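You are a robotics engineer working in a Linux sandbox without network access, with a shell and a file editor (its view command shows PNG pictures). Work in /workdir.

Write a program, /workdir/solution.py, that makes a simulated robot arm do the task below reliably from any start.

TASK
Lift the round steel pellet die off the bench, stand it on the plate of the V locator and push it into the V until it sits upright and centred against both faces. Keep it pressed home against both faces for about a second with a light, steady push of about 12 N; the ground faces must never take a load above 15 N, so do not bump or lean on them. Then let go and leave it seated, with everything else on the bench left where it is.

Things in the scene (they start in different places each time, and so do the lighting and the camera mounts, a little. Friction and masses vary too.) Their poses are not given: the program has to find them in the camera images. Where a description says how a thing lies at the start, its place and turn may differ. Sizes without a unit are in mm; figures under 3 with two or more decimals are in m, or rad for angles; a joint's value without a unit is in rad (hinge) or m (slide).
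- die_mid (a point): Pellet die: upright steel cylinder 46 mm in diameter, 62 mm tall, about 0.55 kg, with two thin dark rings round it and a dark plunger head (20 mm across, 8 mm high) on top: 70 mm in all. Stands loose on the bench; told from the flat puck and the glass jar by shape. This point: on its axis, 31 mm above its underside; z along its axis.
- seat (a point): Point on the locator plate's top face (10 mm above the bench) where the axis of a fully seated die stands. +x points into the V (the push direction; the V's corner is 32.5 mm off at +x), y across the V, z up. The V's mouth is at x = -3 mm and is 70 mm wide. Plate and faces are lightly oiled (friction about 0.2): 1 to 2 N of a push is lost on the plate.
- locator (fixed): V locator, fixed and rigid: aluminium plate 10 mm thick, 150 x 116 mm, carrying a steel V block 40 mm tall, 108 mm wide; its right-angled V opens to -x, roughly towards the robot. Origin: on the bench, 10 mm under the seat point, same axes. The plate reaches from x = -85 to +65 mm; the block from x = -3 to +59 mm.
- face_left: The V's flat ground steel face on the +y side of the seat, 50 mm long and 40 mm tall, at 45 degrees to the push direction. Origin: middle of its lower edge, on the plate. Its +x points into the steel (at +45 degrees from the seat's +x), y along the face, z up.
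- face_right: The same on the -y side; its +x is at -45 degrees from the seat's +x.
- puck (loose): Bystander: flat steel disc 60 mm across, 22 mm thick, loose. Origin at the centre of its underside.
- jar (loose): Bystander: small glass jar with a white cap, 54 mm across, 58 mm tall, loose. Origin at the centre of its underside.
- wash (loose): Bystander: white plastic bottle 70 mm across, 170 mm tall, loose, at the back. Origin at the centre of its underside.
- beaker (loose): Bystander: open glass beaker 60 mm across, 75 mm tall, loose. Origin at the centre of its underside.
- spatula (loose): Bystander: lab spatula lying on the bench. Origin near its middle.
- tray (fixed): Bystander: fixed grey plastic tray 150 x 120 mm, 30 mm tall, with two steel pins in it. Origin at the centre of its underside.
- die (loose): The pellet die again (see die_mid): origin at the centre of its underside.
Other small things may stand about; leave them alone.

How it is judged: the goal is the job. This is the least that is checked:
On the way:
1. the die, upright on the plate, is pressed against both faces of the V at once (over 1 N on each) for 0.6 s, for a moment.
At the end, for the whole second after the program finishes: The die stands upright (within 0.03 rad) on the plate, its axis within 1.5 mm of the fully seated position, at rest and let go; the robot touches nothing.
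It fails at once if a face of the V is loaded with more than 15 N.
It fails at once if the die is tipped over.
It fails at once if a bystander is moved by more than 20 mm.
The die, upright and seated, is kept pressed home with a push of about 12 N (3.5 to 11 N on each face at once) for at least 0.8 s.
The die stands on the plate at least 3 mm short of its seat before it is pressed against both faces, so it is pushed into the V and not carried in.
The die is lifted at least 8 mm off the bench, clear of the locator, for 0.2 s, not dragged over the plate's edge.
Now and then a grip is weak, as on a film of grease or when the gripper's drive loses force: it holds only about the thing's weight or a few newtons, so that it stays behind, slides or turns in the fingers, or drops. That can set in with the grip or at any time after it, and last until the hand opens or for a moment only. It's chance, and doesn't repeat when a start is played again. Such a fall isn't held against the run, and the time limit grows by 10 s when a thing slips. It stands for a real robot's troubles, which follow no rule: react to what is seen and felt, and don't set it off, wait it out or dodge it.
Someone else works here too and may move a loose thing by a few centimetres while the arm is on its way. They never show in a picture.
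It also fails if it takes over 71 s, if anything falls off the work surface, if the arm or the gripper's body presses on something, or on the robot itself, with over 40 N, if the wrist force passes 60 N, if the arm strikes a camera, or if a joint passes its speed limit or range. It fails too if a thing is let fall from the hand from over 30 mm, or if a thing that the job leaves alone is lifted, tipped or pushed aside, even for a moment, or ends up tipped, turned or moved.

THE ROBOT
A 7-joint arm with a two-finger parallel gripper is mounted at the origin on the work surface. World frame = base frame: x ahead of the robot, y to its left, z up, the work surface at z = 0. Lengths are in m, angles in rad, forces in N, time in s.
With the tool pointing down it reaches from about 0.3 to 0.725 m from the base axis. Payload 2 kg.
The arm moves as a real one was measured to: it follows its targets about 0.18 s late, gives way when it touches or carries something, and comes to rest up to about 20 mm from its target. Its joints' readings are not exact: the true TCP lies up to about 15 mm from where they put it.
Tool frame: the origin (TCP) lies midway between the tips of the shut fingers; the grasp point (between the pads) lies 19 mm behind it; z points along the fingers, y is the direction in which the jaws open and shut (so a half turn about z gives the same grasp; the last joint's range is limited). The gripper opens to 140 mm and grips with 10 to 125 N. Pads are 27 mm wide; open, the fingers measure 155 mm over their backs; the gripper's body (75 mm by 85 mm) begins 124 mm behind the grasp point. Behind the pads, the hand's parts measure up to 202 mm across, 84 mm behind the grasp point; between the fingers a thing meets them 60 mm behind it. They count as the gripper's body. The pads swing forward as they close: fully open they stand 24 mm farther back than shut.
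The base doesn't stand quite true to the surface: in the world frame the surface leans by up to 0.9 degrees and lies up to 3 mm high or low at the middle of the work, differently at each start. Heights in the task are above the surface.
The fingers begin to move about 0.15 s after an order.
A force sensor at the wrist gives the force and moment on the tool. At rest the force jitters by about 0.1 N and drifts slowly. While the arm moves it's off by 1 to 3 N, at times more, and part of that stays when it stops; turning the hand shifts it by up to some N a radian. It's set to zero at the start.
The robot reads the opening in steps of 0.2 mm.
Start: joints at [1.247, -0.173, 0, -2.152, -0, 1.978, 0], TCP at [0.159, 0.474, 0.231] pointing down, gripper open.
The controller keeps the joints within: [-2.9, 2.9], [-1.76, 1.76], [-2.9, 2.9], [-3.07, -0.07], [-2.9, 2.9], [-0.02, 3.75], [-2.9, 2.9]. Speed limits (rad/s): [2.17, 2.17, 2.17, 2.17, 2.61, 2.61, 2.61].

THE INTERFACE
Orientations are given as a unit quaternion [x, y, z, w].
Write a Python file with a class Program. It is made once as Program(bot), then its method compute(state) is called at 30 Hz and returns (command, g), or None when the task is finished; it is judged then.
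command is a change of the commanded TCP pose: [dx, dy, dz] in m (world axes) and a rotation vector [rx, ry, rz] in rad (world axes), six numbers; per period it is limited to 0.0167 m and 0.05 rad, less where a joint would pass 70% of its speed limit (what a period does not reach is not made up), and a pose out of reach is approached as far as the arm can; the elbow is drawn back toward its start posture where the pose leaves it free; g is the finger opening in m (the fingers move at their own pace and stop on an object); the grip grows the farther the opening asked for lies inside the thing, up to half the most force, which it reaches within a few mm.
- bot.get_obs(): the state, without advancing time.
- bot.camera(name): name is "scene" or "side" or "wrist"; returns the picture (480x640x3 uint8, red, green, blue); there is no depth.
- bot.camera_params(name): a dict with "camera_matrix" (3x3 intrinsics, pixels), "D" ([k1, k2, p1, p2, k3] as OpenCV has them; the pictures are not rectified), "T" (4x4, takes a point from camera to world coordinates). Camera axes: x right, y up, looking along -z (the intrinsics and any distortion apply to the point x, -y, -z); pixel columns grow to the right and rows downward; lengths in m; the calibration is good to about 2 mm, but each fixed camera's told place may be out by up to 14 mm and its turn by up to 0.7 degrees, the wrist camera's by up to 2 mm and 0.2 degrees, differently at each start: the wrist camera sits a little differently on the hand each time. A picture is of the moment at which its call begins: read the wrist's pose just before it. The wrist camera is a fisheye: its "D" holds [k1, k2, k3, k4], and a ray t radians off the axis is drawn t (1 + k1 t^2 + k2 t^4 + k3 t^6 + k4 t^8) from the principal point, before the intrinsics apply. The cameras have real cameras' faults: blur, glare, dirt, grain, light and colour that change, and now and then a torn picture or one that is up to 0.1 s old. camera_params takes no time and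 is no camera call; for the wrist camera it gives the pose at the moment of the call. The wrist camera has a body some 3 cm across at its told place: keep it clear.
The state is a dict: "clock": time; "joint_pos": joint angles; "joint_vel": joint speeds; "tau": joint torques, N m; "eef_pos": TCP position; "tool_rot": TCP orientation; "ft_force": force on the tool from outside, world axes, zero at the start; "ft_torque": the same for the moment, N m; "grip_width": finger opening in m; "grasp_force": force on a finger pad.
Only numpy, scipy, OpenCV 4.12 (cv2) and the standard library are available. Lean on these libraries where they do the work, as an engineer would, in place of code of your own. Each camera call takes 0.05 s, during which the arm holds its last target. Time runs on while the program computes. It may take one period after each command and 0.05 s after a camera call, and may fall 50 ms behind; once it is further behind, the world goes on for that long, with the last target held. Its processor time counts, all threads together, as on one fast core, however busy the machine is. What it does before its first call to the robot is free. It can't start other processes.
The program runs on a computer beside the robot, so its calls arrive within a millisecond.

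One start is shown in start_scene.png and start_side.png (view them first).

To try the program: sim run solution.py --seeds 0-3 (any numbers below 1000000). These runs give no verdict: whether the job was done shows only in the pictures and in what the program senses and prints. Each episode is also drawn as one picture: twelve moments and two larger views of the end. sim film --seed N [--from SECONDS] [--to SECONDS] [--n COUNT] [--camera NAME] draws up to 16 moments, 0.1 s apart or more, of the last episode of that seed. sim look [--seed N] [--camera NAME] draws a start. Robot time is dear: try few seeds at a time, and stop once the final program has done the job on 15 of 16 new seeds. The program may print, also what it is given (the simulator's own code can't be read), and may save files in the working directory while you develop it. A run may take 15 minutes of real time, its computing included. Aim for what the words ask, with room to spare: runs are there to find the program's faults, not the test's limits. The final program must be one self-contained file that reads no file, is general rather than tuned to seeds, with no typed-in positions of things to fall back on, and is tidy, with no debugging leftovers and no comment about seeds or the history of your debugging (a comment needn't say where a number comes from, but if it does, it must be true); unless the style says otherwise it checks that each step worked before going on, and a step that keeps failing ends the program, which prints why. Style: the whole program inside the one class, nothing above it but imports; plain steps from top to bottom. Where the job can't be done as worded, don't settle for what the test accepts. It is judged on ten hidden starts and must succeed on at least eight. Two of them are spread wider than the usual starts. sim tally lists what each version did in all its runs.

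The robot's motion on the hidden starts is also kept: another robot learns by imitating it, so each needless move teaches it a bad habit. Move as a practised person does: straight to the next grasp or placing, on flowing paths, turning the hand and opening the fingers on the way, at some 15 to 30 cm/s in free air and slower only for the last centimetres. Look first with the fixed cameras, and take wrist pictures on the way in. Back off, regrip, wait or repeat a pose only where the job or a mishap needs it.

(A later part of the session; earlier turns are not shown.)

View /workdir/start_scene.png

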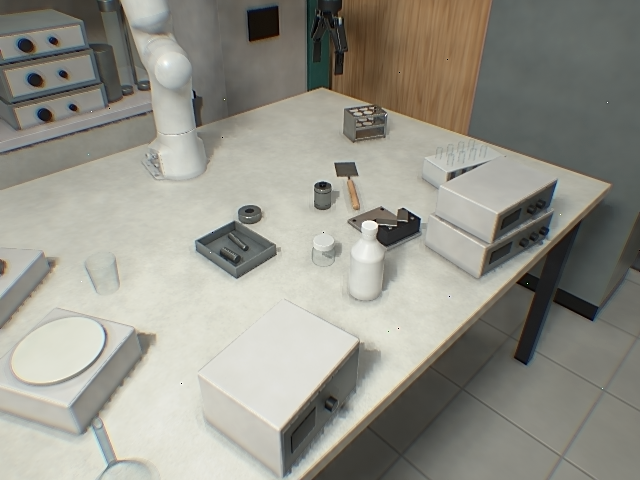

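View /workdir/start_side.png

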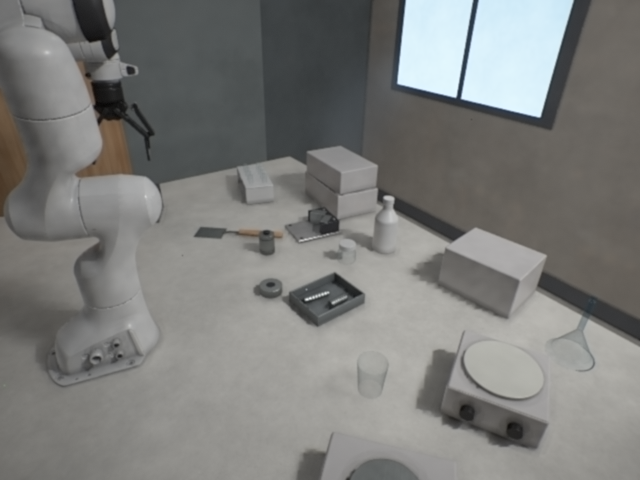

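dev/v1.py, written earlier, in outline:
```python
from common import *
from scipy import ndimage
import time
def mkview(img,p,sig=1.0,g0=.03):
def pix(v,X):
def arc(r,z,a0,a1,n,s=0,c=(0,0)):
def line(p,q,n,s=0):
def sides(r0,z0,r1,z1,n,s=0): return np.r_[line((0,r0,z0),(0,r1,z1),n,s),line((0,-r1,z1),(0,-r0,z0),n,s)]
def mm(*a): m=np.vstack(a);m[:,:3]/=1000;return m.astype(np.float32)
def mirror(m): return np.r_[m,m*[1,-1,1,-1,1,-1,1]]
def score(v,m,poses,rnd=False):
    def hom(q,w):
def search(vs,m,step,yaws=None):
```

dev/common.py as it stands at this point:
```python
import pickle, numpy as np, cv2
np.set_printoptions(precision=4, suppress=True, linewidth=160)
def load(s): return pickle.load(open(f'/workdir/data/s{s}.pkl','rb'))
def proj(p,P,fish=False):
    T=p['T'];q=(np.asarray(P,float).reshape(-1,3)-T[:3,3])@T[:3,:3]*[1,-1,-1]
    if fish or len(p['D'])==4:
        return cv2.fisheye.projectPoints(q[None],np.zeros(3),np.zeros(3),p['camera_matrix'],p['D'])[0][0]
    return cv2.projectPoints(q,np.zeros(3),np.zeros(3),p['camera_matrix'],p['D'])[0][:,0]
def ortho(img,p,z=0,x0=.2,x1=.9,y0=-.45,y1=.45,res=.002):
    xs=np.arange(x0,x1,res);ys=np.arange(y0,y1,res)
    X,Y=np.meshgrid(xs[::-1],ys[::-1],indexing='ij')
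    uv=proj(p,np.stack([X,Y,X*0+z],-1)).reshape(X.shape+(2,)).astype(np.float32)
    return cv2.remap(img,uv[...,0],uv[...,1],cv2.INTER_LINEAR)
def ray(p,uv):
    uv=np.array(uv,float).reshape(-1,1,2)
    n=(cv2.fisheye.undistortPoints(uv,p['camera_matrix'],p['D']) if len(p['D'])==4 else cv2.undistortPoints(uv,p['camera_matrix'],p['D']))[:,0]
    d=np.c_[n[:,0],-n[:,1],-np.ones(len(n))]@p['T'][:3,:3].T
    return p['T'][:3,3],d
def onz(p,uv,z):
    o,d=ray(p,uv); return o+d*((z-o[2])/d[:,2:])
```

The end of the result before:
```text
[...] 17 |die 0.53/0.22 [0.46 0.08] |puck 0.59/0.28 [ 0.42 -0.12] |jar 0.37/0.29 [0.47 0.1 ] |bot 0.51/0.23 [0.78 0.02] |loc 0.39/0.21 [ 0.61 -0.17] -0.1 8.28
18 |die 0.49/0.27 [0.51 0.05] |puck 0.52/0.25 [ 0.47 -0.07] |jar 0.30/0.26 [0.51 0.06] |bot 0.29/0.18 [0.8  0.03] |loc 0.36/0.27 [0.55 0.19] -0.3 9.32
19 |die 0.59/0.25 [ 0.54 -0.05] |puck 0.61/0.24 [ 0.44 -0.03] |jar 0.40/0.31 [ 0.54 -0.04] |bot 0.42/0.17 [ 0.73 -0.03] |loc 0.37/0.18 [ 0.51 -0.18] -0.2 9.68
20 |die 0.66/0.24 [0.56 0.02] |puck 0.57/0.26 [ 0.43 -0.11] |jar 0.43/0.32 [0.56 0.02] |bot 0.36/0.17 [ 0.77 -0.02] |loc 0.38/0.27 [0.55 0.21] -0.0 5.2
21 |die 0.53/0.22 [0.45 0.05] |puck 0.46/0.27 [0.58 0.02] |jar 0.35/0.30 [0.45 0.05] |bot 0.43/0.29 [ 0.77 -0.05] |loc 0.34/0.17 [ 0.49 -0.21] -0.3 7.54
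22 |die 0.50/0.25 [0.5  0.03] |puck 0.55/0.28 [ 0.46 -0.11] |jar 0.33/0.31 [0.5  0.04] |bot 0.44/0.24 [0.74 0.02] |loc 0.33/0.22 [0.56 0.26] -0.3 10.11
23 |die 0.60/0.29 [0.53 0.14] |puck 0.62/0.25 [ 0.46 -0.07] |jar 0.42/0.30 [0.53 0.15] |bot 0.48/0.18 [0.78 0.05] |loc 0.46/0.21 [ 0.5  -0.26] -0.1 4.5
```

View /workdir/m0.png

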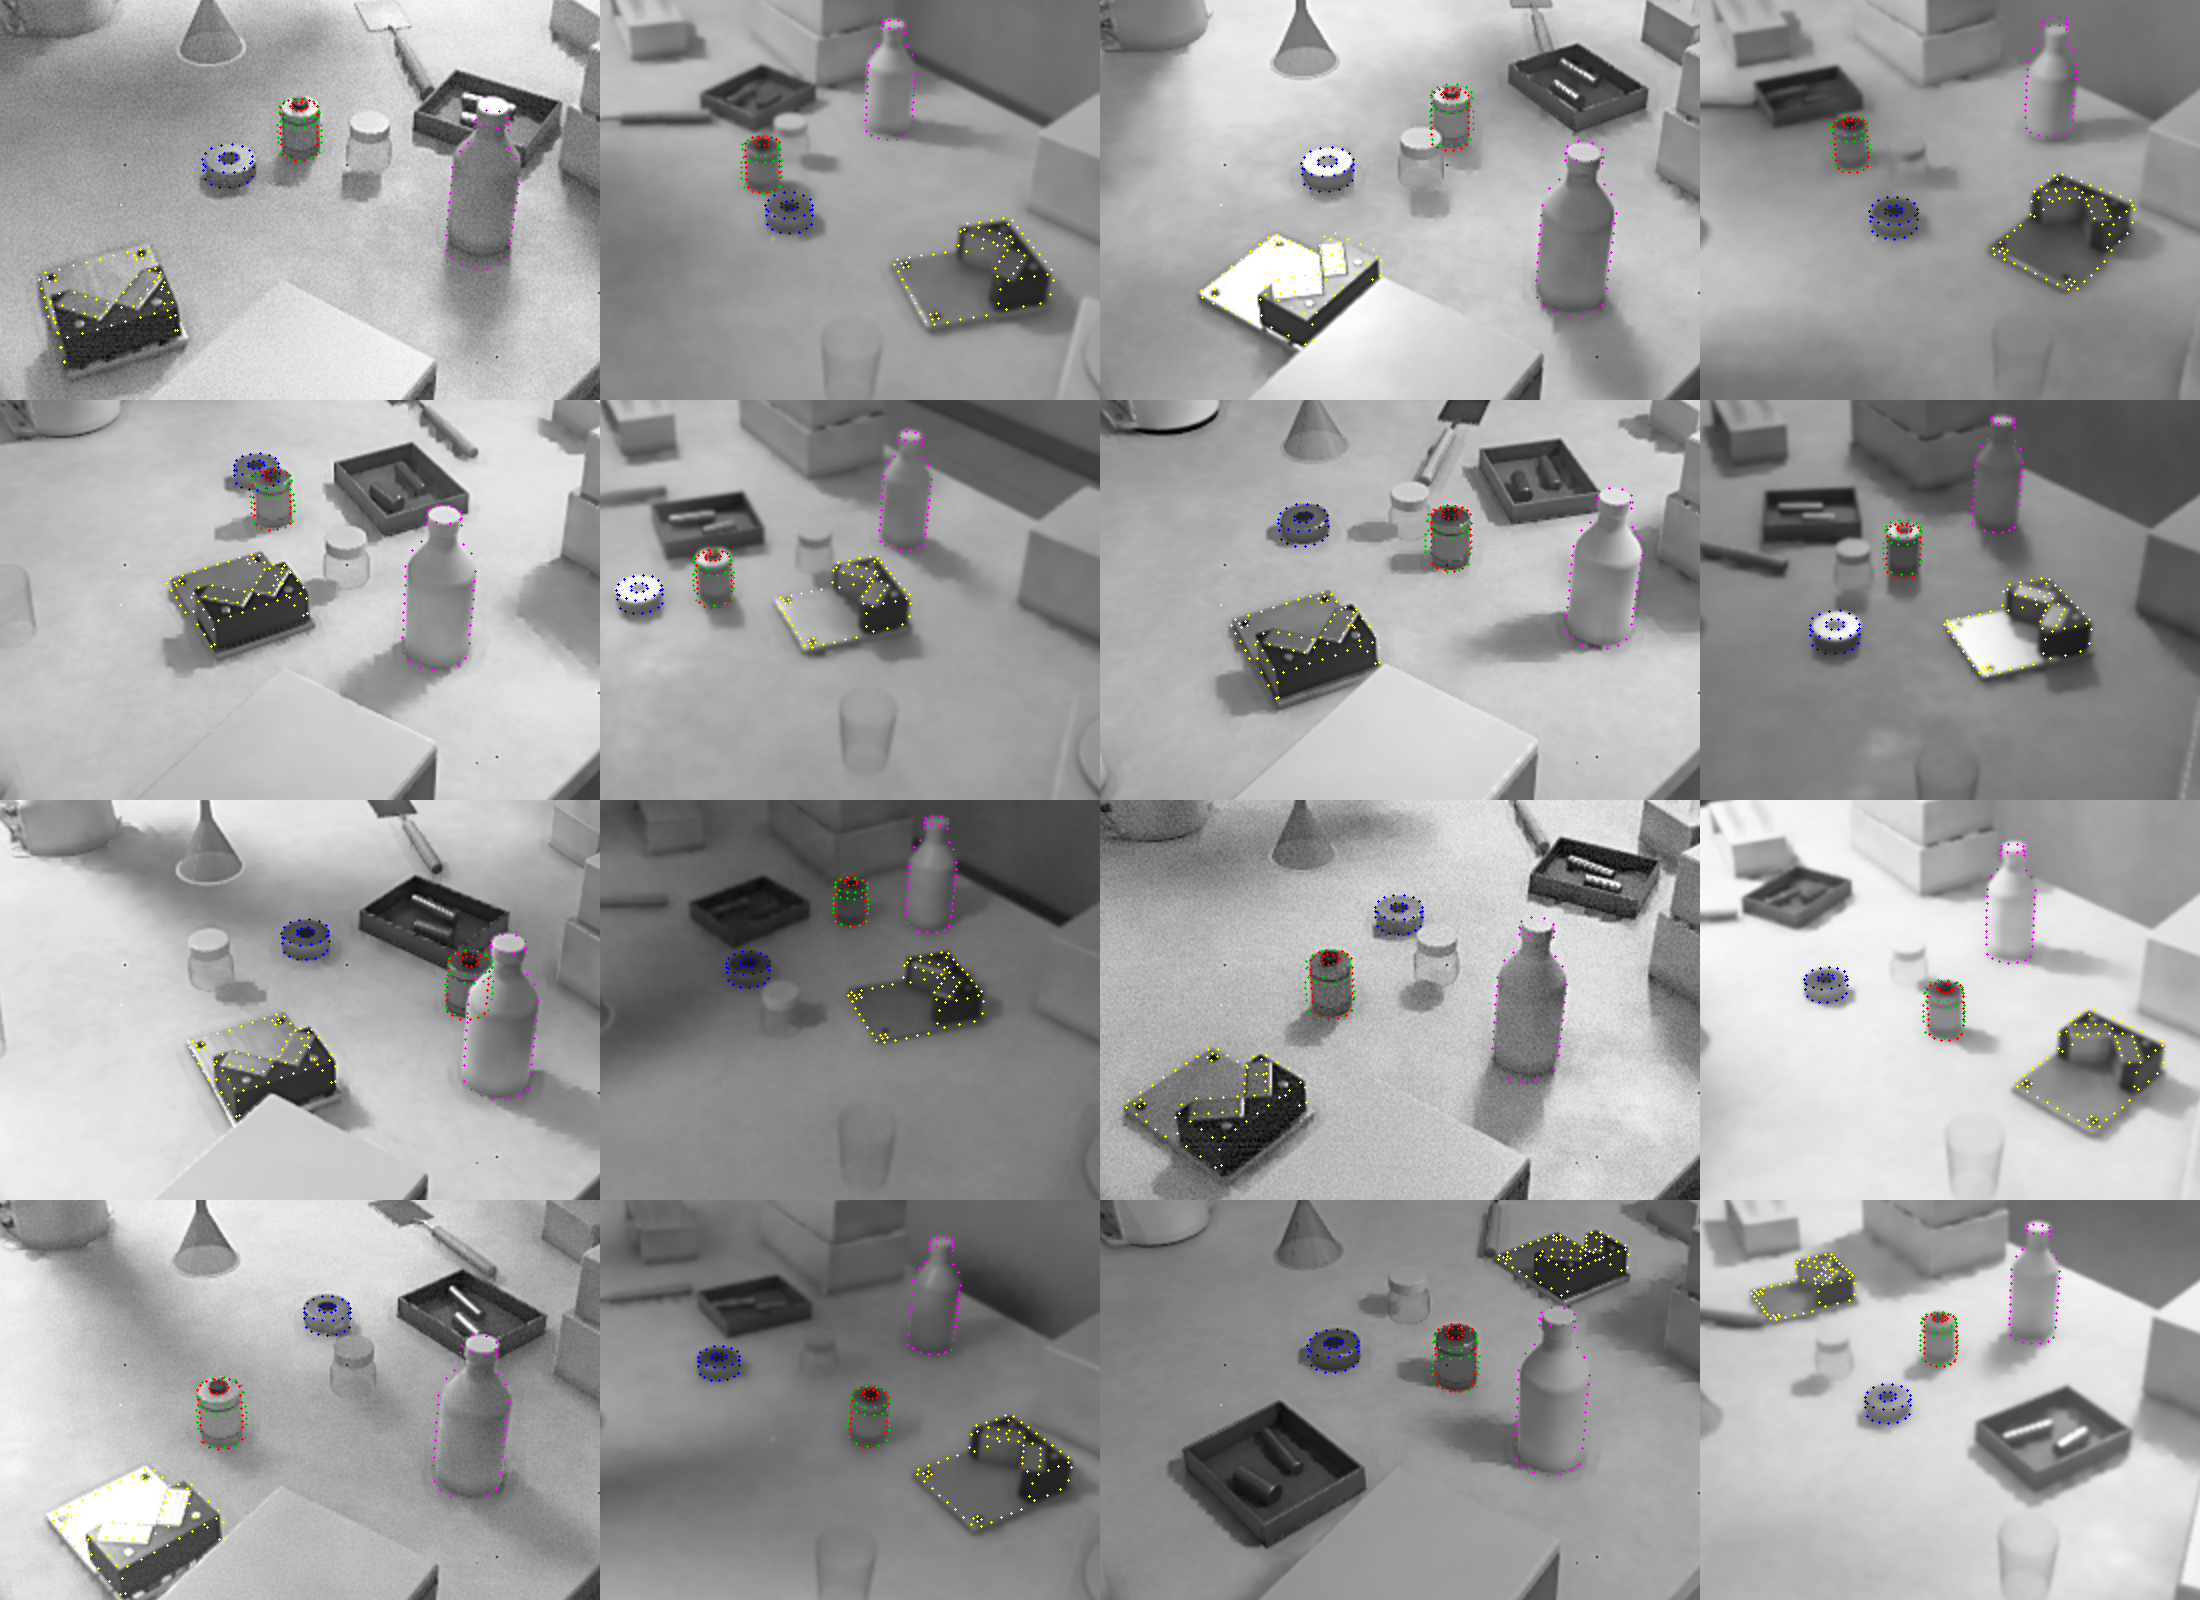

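```bash
cd /workdir/dev; cat > v2.py <<'E'
from v1 import *
from scipy.optimize import minimize
log,pics=pickle.load(open('../data/ex1.pkl','rb'))
def rect(v,pose,z,k=5):
    xs=np.arange(-100,80,1/k)/1e3;ys=np.arange(-70,70,1/k)/1e3
    X,Y=np.meshgrid(xs,ys,indexing='ij');c,s=np.cos(pose[3]),np.sin(pose[3])
    W=np.stack([c*X-s*Y,s*X+c*Y,X*0+z],-1)+pose[:3];q=pix(v,W)
    im=cv2.remap(v['g'],q.real.astype(np.float32),q.imag.astype(np.float32),cv2.INTER_CUBIC)
    im=cv2.cvtColor(np.clip(255*(np.maximum(im,0)/np.percentile(im,99))**.7,0,255).astype(np.uint8),cv2.COLOR_GRAY2BGR)
    for x in range(-100,80,10):
        for y in range(-70,70,10): cv2.circle(im,((y+70)*k,(x+100)*k),2 if x*y==0 else 1,(0,0,255),-1)
    return im
if __name__=='__main__':
  out=[]
  for i in (1,3,4):
    s,p,im=pics[i];v=mkview(im,p,1.5)
    g=np.stack(np.meshgrid(np.arange(.56,.62,.003),np.arange(-.34,-.28,.003),np.arange(-.015,.016,.005),np.arange(0,.25,.03)),-1).reshape(-1,4)
    b=g[score(v,LOC,g).argmax()];v=mkview(im,p,1.)
    r=minimize(lambda q:-score(v,LOC,[b+q*[1e-3,1e-3,2e-3,.01]])[0],np.zeros(4),method='Nelder-Mead',options=dict(initial_simplex=np.r_[np.zeros((1,4)),np.eye(4)]))
    b=b+r.x*[1e-3,1e-3,2e-3,.01];print(b,r.fun)
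    out.append(np.vstack([rect(v,b,.01),rect(v,b,.05)[400:]]))
  cv2.imwrite('../m0.png',np.hstack(out))
E
python3 v2.py
```

View /workdir/m0.png

```text
[ 0.5961 -0.3099  0.0101  0.0921] -0.37928080558776855
[ 0.5974 -0.3132  0.0028  0.1026] -0.46103528141975403
[ 0.5981 -0.3109  0.0025  0.0997] -0.3870200514793396
```

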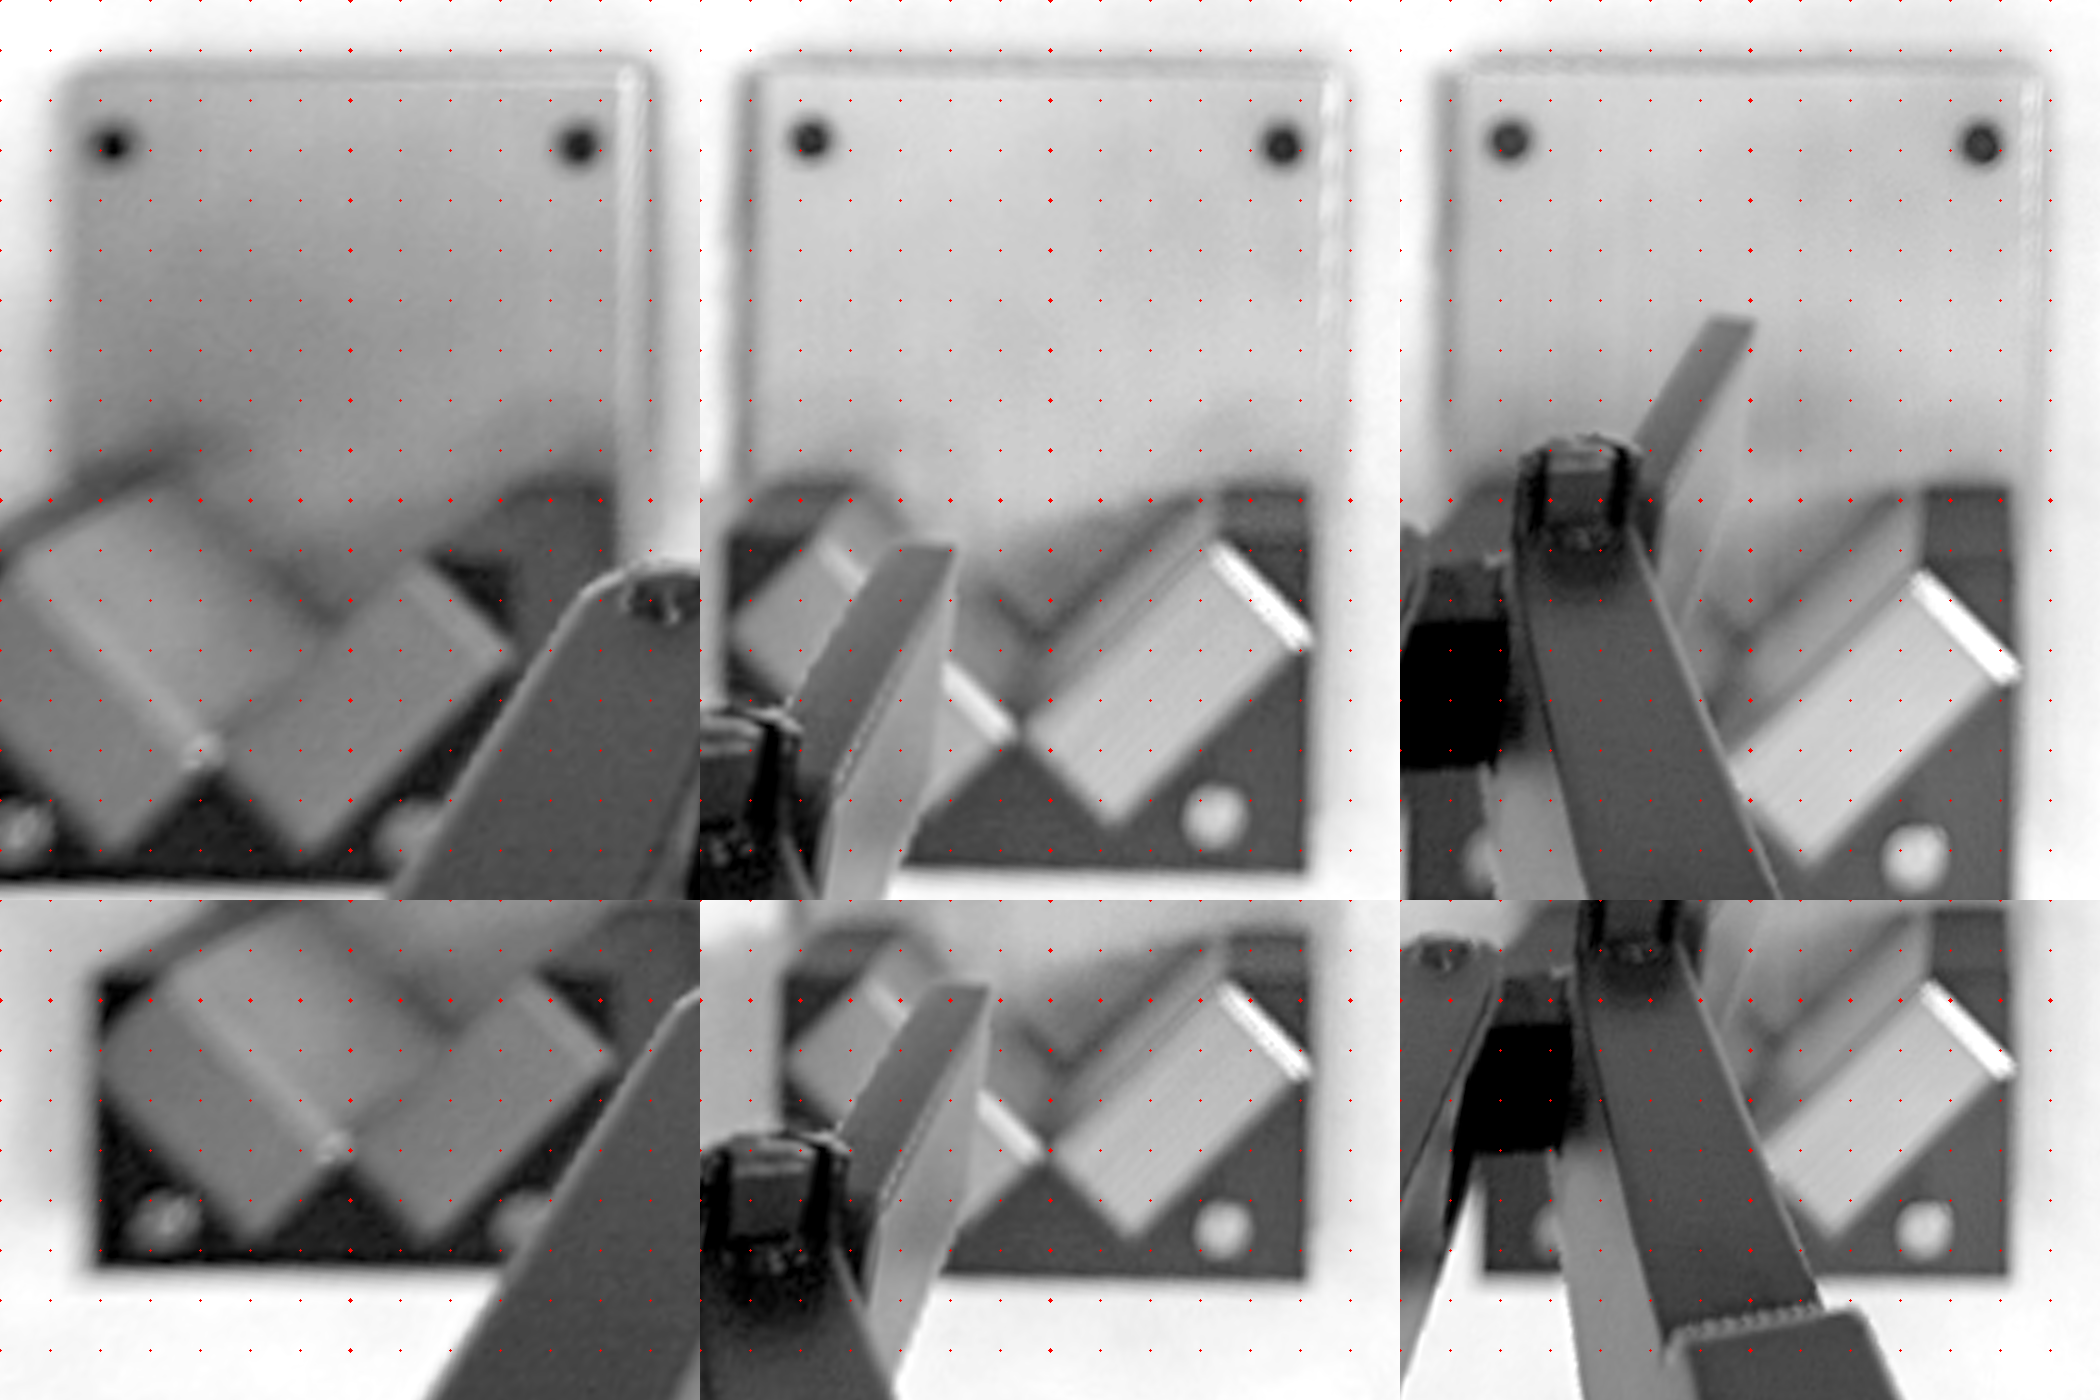

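```bash
cd /workdir/dev; cat > arm.py <<'E'
from common import *
from scipy.spatial.transform import Rotation as R
A=[0,0,0,.0825,-.0825,0,.088];Dd=[.333,0,.316,0,.384,0,0];AL=np.array([0,-1,1,1,-1,1,1])*np.pi/2
def fk(q,L=.107+.235):
    T=np.eye(4);ax=[];o=[]
    for a,d,al,t in zip(A,Dd,AL,q):
        c,s,ca,sa=np.cos(t),np.sin(t),np.cos(al),np.sin(al)
        T=T@np.array([[c,-s,0,a],[s*ca,c*ca,-sa,-sa*d],[s*sa,c*sa,ca,ca*d],[0,0,0,1]]);ax.append(T[:3,2]);o.append(T[:3,3])
    p=T[:3,3]+L*T[:3,2];ax=np.array(ax)
    return p,T[:3,:3],np.r_[np.cross(ax,p-np.array(o)).T,ax.T]
if __name__=='__main__':
  log,pics=pickle.load(open('../data/ex1.pkl','rb'))
  for l in log[::200]:
    p,r,J=fk(l['joint_pos'],0);print(r.T@(l['eef_pos']-p),(R.from_matrix(r).inv()*R.from_quat(l['tool_rot'])).as_rotvec())
  for l in log[330::6]:
    p,r,J=fk(l['joint_pos'],.107+.24)
    e=np.r_[l['cp']-l['eef_pos'],(R.from_quat(l['cr'])*R.from_quat(l['tool_rot']).inv()).as_rotvec()]
    print('%.2f'%l['clock'],(np.linalg.pinv(J)@e*1e3).round(0),(l['joint_vel']*1e3).round(0),l['tau'].round(2),l['ft_torque'].round(2))
E
python3 arm.py
```

```text
[-0.     -0.      0.3509] [ 0. -0. -0.]
[ 0.     -0.      0.3509] [ 0. -0. -0.]
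[ 0.     -0.      0.3509] [0. 0. 0.]
[ 0.     -0.      0.3509] [0. 0. 0.]
11.25 [ -6.  -4.   1.   1.   0.   6. -23.] [-17.  -0.  19.   0.   0.   1.  -1.] [ -1.66 -41.12  -0.27  23.28   0.18   3.04  -0.42] [-0.08 -0.08 -0.06]
11.45 [ -5.  -4.   0.   1.  -1.   6. -22.] [-18.  -0.  20.   0.  -0.   2.  -1.] [ -1.65 -41.14  -0.25  23.28   0.15   3.07  -0.4 ] [-0.09 -0.05 -0.07]
11.65 [ -5.  -4.  -0.   1.  -2.   6. -21.] [-17.   0.  18.   1.  -0.   0.  -1.] [ -1.67 -41.11  -0.14  23.27   0.01   3.03  -0.43] [-0.08 -0.06 -0.06]
11.85 [ -4.  -4.  -0.   1.  -3.   6. -20.] [-16.  -1.  17.   1.   0.   1.  -0.] [ -1.65 -41.16  -0.14  23.29   0.03   3.05  -0.46] [-0.08 -0.03 -0.06]
12.05 [ -4.  -4.  -1.   1.  -5.   6. -19.] [-15.   1.  16.  -1.   0.  -1.  -0.] [ -1.68 -41.18  -0.14  23.28  -0.01   3.05  -0.37] [-0.08 -0.04 -0.06]
12.30 [ -3.  -2.  -1.   4.  -6.   4. -18.] [-11.   1.  12.  -1.  -0.   0.   0.] [ -1.6  -41.11  -0.06  23.34  -0.06   3.02  -0.38] [-0.08 -0.03 -0.05]
12.50 [ -3.   4.  -1.  12.  -6.   2. -16.] [-9.  0. 15.  1. -0.  2. -1.] [ -1.66 -41.01  -0.04  23.66  -0.15   3.02  -0.34] [-0.09 -0.03 -0.05]
12.70 [ -2.  10.  -1.  22.  -7.  -2. -14.] [-6. -0. 16. -0. -0.  3. -1.] [ -1.63 -40.83   0.02  24.13  -0.13   3.07  -0.32] [-0.1  -0.02 -0.04]
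12.90 [ -2.  18.  -1.  33.  -8.  -6. -11.] [-4.  0. 14.  1.  1.  2. -0.] [ -1.59 -40.55   0.04  24.67  -0.16   3.06  -0.2 ] [-0.08 -0.02 -0.04]
13.10 [ -1.  25.  -2.  42.  -9. -10.  -9.] [-4.  1. 14. 18.  0. -0.  0.] [ -1.62 -39.99   0.05  24.74  -0.21   2.95  -0.19] [-0.12 -0.02 -0.04]
13.30 [ -1.  29.  -2.  45.  -9. -12.  -7.] [-3. 15. 12. 32.  0.  0.  0.] [ -1.73 -39.67   0.06  24.6   -0.2    2.8   -0.13] [-0.1  -0.04 -0.04]
13.50 [ -1.  28.  -3.  43. -10. -14.  -6.] [-3. 27.  9. 33.  0.  0.  0.] [ -1.69 -39.99   0.11  24.65  -0.19   2.75  -0.1 ] [-0.1  -0.02 -0.03]
13.70 [ -1.  23.  -3.  38. -10. -14.  -5.] [-5. 16.  8. 18. -0. -0.  0.] [ -1.68 -40.29   0.02  24.73  -0.24   2.7   -0.1 ] [-0.09 -0.02 -0.03]
13.90 [ -1.  22.  -3.  36. -11. -14.  -5.] [-7.  1.  7.  2.  0. -1.  0.] [ -1.67 -40.28   0.11  24.69  -0.27   2.69  -0.08] [-0.11 -0.04 -0.06]
14.10 [ -2.  17.  -4.  29. -11. -12.  -6.] [-7.  0.  6. -1.  1. -1.  1.] [ -1.71 -40.34   0.12  24.57  -0.3    2.66  -0.15] [-0.09 -0.03 -0.06]
14.30 [ -3.   6.  -5.  13. -12.  -7.  -9.] [-12.  -0.   2.   0.  -0.   0.   1.] [ -1.83 -40.54   0.03  23.98  -0.31   2.69  -0.15] [-0.11 -0.03 -0.05]
14.50 [ -3.  -8.  -5.  -7. -12.   0. -12.] [-18.  -1.  -0.   0.  -2.  -1.   0.] [ -1.74 -40.91   0.05  23.04  -0.31   2.64  -0.25] [-0.09 -0.   -0.04]
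14.70 [ -4. -23.  -4. -28. -12.   8. -16.] [-20.  -1.  -1. -23.  -3.  -0.   0.] [ -1.72 -41.85   0.1   22.52  -0.35   2.71  -0.3 ] [-0.11 -0.03 -0.04]
14.90 [ -4. -35.  -4. -41. -12.  14. -19.] [-20. -22.  -0. -61.  -4.  -0.   0.] [ -1.65 -42.87   0.1   22.73  -0.39   3.03  -0.42] [-0.11 -0.04 -0.05]
15.10 [ -4. -37.  -3. -41. -12.  17. -22.] [-18. -65.   1. -89.  -4.  22.  -0.] [ -1.62 -42.27   0.15  22.67  -0.33   2.99  -0.49] [-0.1  -0.03 -0.06]
15.30 [ -4. -30.  -3. -32. -12.  15. -23.] [-12. -58.   0. -76.  -2.  19.  -8.] [ -1.59 -41.51   0.18  22.56  -0.32   3.07  -0.54] [-0.1  -0.05 -0.05]
15.50 [ -3. -21.  -2. -21. -12.  12. -21.] [ -7. -25.   5. -34.  -1.  10.  -2.] [ -1.53 -41.15   0.21  22.57  -0.36   3.05  -0.49] [-0.11 -0.04 -0.06]
15.70 [ -3. -19.  -2. -18. -12.  11. -21.] [-4. -1.  5. -4. -1.  3.  0.] [ -1.64 -41.22   0.16  22.5   -0.37   3.03  -0.5 ] [-0.13 -0.02 -0.06]
15.90 [ -1. -18.  -1. -16. -12.  10. -18.] [-2.  0.  6. -0. -1.  0. -1.] [ -1.52 -41.2    0.23  22.54  -0.38   3.05  -0.49] [-0.13 -0.05 -0.07]
16.10 [  1. -15.  -1. -12. -13.   8. -13.] [-1.  0. 15.  0.  0.  1.  1.] [ -1.41 -41.18   0.32  22.68  -0.34   3.03  -0.41] [-0.1  -0.06 -0.06]
16.30 [  3. -12.  -1.  -7. -14.   7.  -7.] [ 1. -1. 24. -0. -0.  2. -0.] [ -1.23 -41.04   0.27  22.94  -0.35   2.99  -0.26] [-0.11 -0.05 -0.04]
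16.50 [  5.  -8.  -1.  -1. -15.   4.   1.] [-0.  0. 26. -0. -0.  2.  0.] [ -0.97 -40.92   0.3   23.19  -0.35   3.03  -0.12] [-0.13 -0.03 -0.05]
16.70 [  7.  -4.  -1.   5. -17.   2.   8.] [ 0.  1. 26.  0.  1.  2. -0.] [ -0.64 -40.81   0.31  23.48  -0.37   3.02   0.04] [-0.11 -0.03 -0.05]
16.90 [  8.  -1.  -2.   9. -18.   1.  14.] [-0.  1. 22. -0. -0.  2. -0.] [ -0.43 -40.63   0.33  23.76  -0.31   3.04   0.16] [-0.1  -0.02 -0.07]
17.10 [  8.   0.  -3.  11. -19.  -0.  17.] [-0. -0. 15. -0.  1.  1.  1.] [ -0.27 -40.55   0.34  23.92  -0.33   3.05   0.28] [-0.12 -0.02 -0.06]
17.30 [  7.   0.  -4.  12. -19.  -1.  18.] [-1.  1.  5. -1. -0.  0. -0.] [ -0.26 -40.57   0.34  23.98  -0.3    3.05   0.27] [-0.1  -0.02 -0.03]
17.50 [  7.   0.  -5.  12. -19.  -1.  17.] [-2.  0.  1.  1.  0. -2. -1.] [ -0.19 -40.54   0.36  24.03  -0.3    3.05   0.23] [-0.11 -0.04 -0.06]
17.70 [  5.   3.  -6.  15. -19.  -2.  14.] [ 1.  0.  1.  0.  1.  1. -1.] [ -0.37 -40.54   0.23  24.06  -0.34   3.01   0.21] [-0.11 -0.02 -0.05]
17.90 [  1.   7.  -8.  22. -19.  -4.   8.] [ 0.  1.  0.  0. -0.  2.  1.] [ -1.15 -40.44  -0.5   24.28  -0.3    3.02   0.14] [-0.13 -0.05 -0.02]
18.10 [ -5.  13. -10.  31. -18.  -8.  -1.] [-6. -1. -7.  6.  1.  0.  0.] [ -2.09 -40.13  -1.33  24.63  -0.34   3.03   0.06] [-0.11 -0.03 -0.05]
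18.30 [ -7.  20. -10.  38. -16. -11. -10.] [-34.   0. -12.  18.  -5.   1.  -1.] [ -1.87 -39.52  -1.13  24.57  -0.33   2.88  -0.18] [-0.09 -0.03 -0.07]
18.50 [ -8.  27.  -8.  44. -15. -14. -19.] [-34.   1. -10.  21.  -5.  -1.   2.] [ -1.63 -38.89  -0.93  24.55  -0.35   2.79  -0.4 ] [-0.11 -0.01 -0.04]
18.70 [ -8.  30.  -7.  46. -14. -17. -25.] [-27.  25.  -8.  36.  -0.   0. -12.] [ -1.65 -38.93  -0.94  24.57  -0.29   2.66  -0.51] [-0.1   0.01 -0.07]
18.90 [ -7.  27.  -5.  44. -14. -18. -24.] [-23.  28.  -5.  34.   1.   0. -24.] [ -1.56 -39.35  -0.89  24.59  -0.33   2.57  -0.51] [-0.08 -0.01 -0.05]
19.10 [ -4.  23.  -4.  39. -14. -19. -21.] [-9. 13.  0. 16.  0. -0. -8.] [ -1.45 -39.61  -0.78  24.63  -0.29   2.59  -0.56] [-0.11 -0.   -0.06]
19.30 [ -4.  22.  -4.  37. -14. -19. -20.] [ 0.  1. -0.  2. -0. -1.  1.] [ -1.55 -39.59  -0.85  24.61  -0.31   2.53  -0.54] [-0.09  0.   -0.04]
19.50 [ -3.  19.  -3.  36. -15. -20. -19.] [0. 0. 0. 1. 0. 0. 1.] [ -1.45 -39.63  -0.71  24.68  -0.34   2.58  -0.48] [-0.08 -0.   -0.05]
19.70 [ -1.  14.  -3.  34. -15. -23. -15.] [ 0.  0.  0.  5.  1.  0. -0.] [ -1.1  -40.04  -0.32  24.68  -0.35   2.51  -0.45] [-0.06 -0.01 -0.08]
19.90 [  2.   7.  -1.  30. -16. -28. -11.] [ 0. -0.  0.  8. -0. -0. -0.] [ -0.47 -40.6    0.23  24.71  -0.37   2.33  -0.45] [-0.08  0.02 -0.07]
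20.10 [  4.  -1.  -0.  25. -17. -32.  -6.] [-0.  0. 13. 10. -1.  0.  1.] [ -0.08 -41.37   0.46  24.71  -0.33   2.2   -0.34] [-0.1   0.01 -0.03]
20.30 [  6.  -8.  -1.  20. -18. -37.  -1.] [ 8. -1. 13. 10.  0.  1. -1.] [ -0.05 -42.01   0.42  24.76  -0.36   1.99  -0.28] [-0.1   0.01 -0.04]
20.50 [  6. -11.  -2.  18. -18. -40.   3.] [ 13. -22.   8.  -0.   0. -16.  -1.] [ -0.13 -42.05   0.37  24.71  -0.27   1.93  -0.1 ] [-0.1  -0.01 -0.05]
20.70 [  5.  -9.  -3.  17. -18. -37.   4.] [  9. -25.   4.   1.   0. -22.   2.] [ -0.23 -41.62   0.37  24.52  -0.3    1.94  -0.06] [-0.08  0.03 -0.07]
20.90 [  4.  -6.  -3.  17. -18. -34.   4.] [ 3. -8.  1.  0.  1. -7. -0.] [ -0.25 -41.5    0.37  24.38  -0.25   1.98  -0.06] [-0.1   0.02 -0.06]
21.10 [  4.  -5.  -3.  17. -18. -34.   4.] [-0.  0. -1.  0.  0.  1. -0.] [ -0.19 -41.56   0.39  24.41  -0.32   1.94  -0.08] [-0.09  0.03 -0.04]
21.30 [  4.  -4.  -3.  16. -18. -32.   4.] [ 0.  0. -0.  0.  0.  0. -0.] [ -0.15 -41.48   0.36  24.4   -0.3    1.92  -0.06] [-0.12  0.01 -0.05]
21.50 [  4.  -1.  -3.  15. -18. -27.   4.] [ 1. -0. -2.  1.  1.  1. -0.] [ -0.21 -41.09   0.37  24.11  -0.27   1.99  -0.1 ] [-0.11  0.01 -0.06]
21.70 [  4.   2.  -3.  12. -18. -21.   4.] [-0.  0. -0. -1. -0. -0. -0.] [ -0.16 -40.28   0.4   23.56  -0.29   2.04  -0.04] [-0.09  0.02 -0.04]
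21.90 [  4.   6.  -3.   9. -18. -15.   4.] [ 1. -0. -0.  1. -0.  1.  0.] [ -0.25 -39.51   0.31  22.99  -0.28   2.08  -0.09] [-0.1   0.02 -0.04]
22.10 [  4.   9.  -3.   7. -18.  -9.   4.] [-0. 10. -0. -4. -0.  0.  0.] [ -0.24 -39.07   0.3   22.58  -0.32   2.19  -0.04] [-0.11 -0.01 -0.06]
22.30 [  4.   9.  -3.   6. -18.  -4.   4.] [ 0. 21. -0. -4.  0.  0.  0.] [ -0.22 -39.38   0.32  22.74  -0.3    2.5   -0.09] [-0.08 -0.01 -0.05]
22.50 [  4.   7.  -3.   6. -18.  -1.   4.] [ 0. 15.  1. -0. -0.  0.  0.] [ -0.23 -39.61   0.3   22.81  -0.34   2.58  -0.11] [-0.1   0.01 -0.04]
22.70 [  4.   5.  -3.   6. -18.  -1.   4.] [-0.  5. -1. -0.  1.  1. -1.] [ -0.19 -39.64   0.28  22.83  -0.28   2.6   -0.07] [-0.09  0.   -0.06]
```

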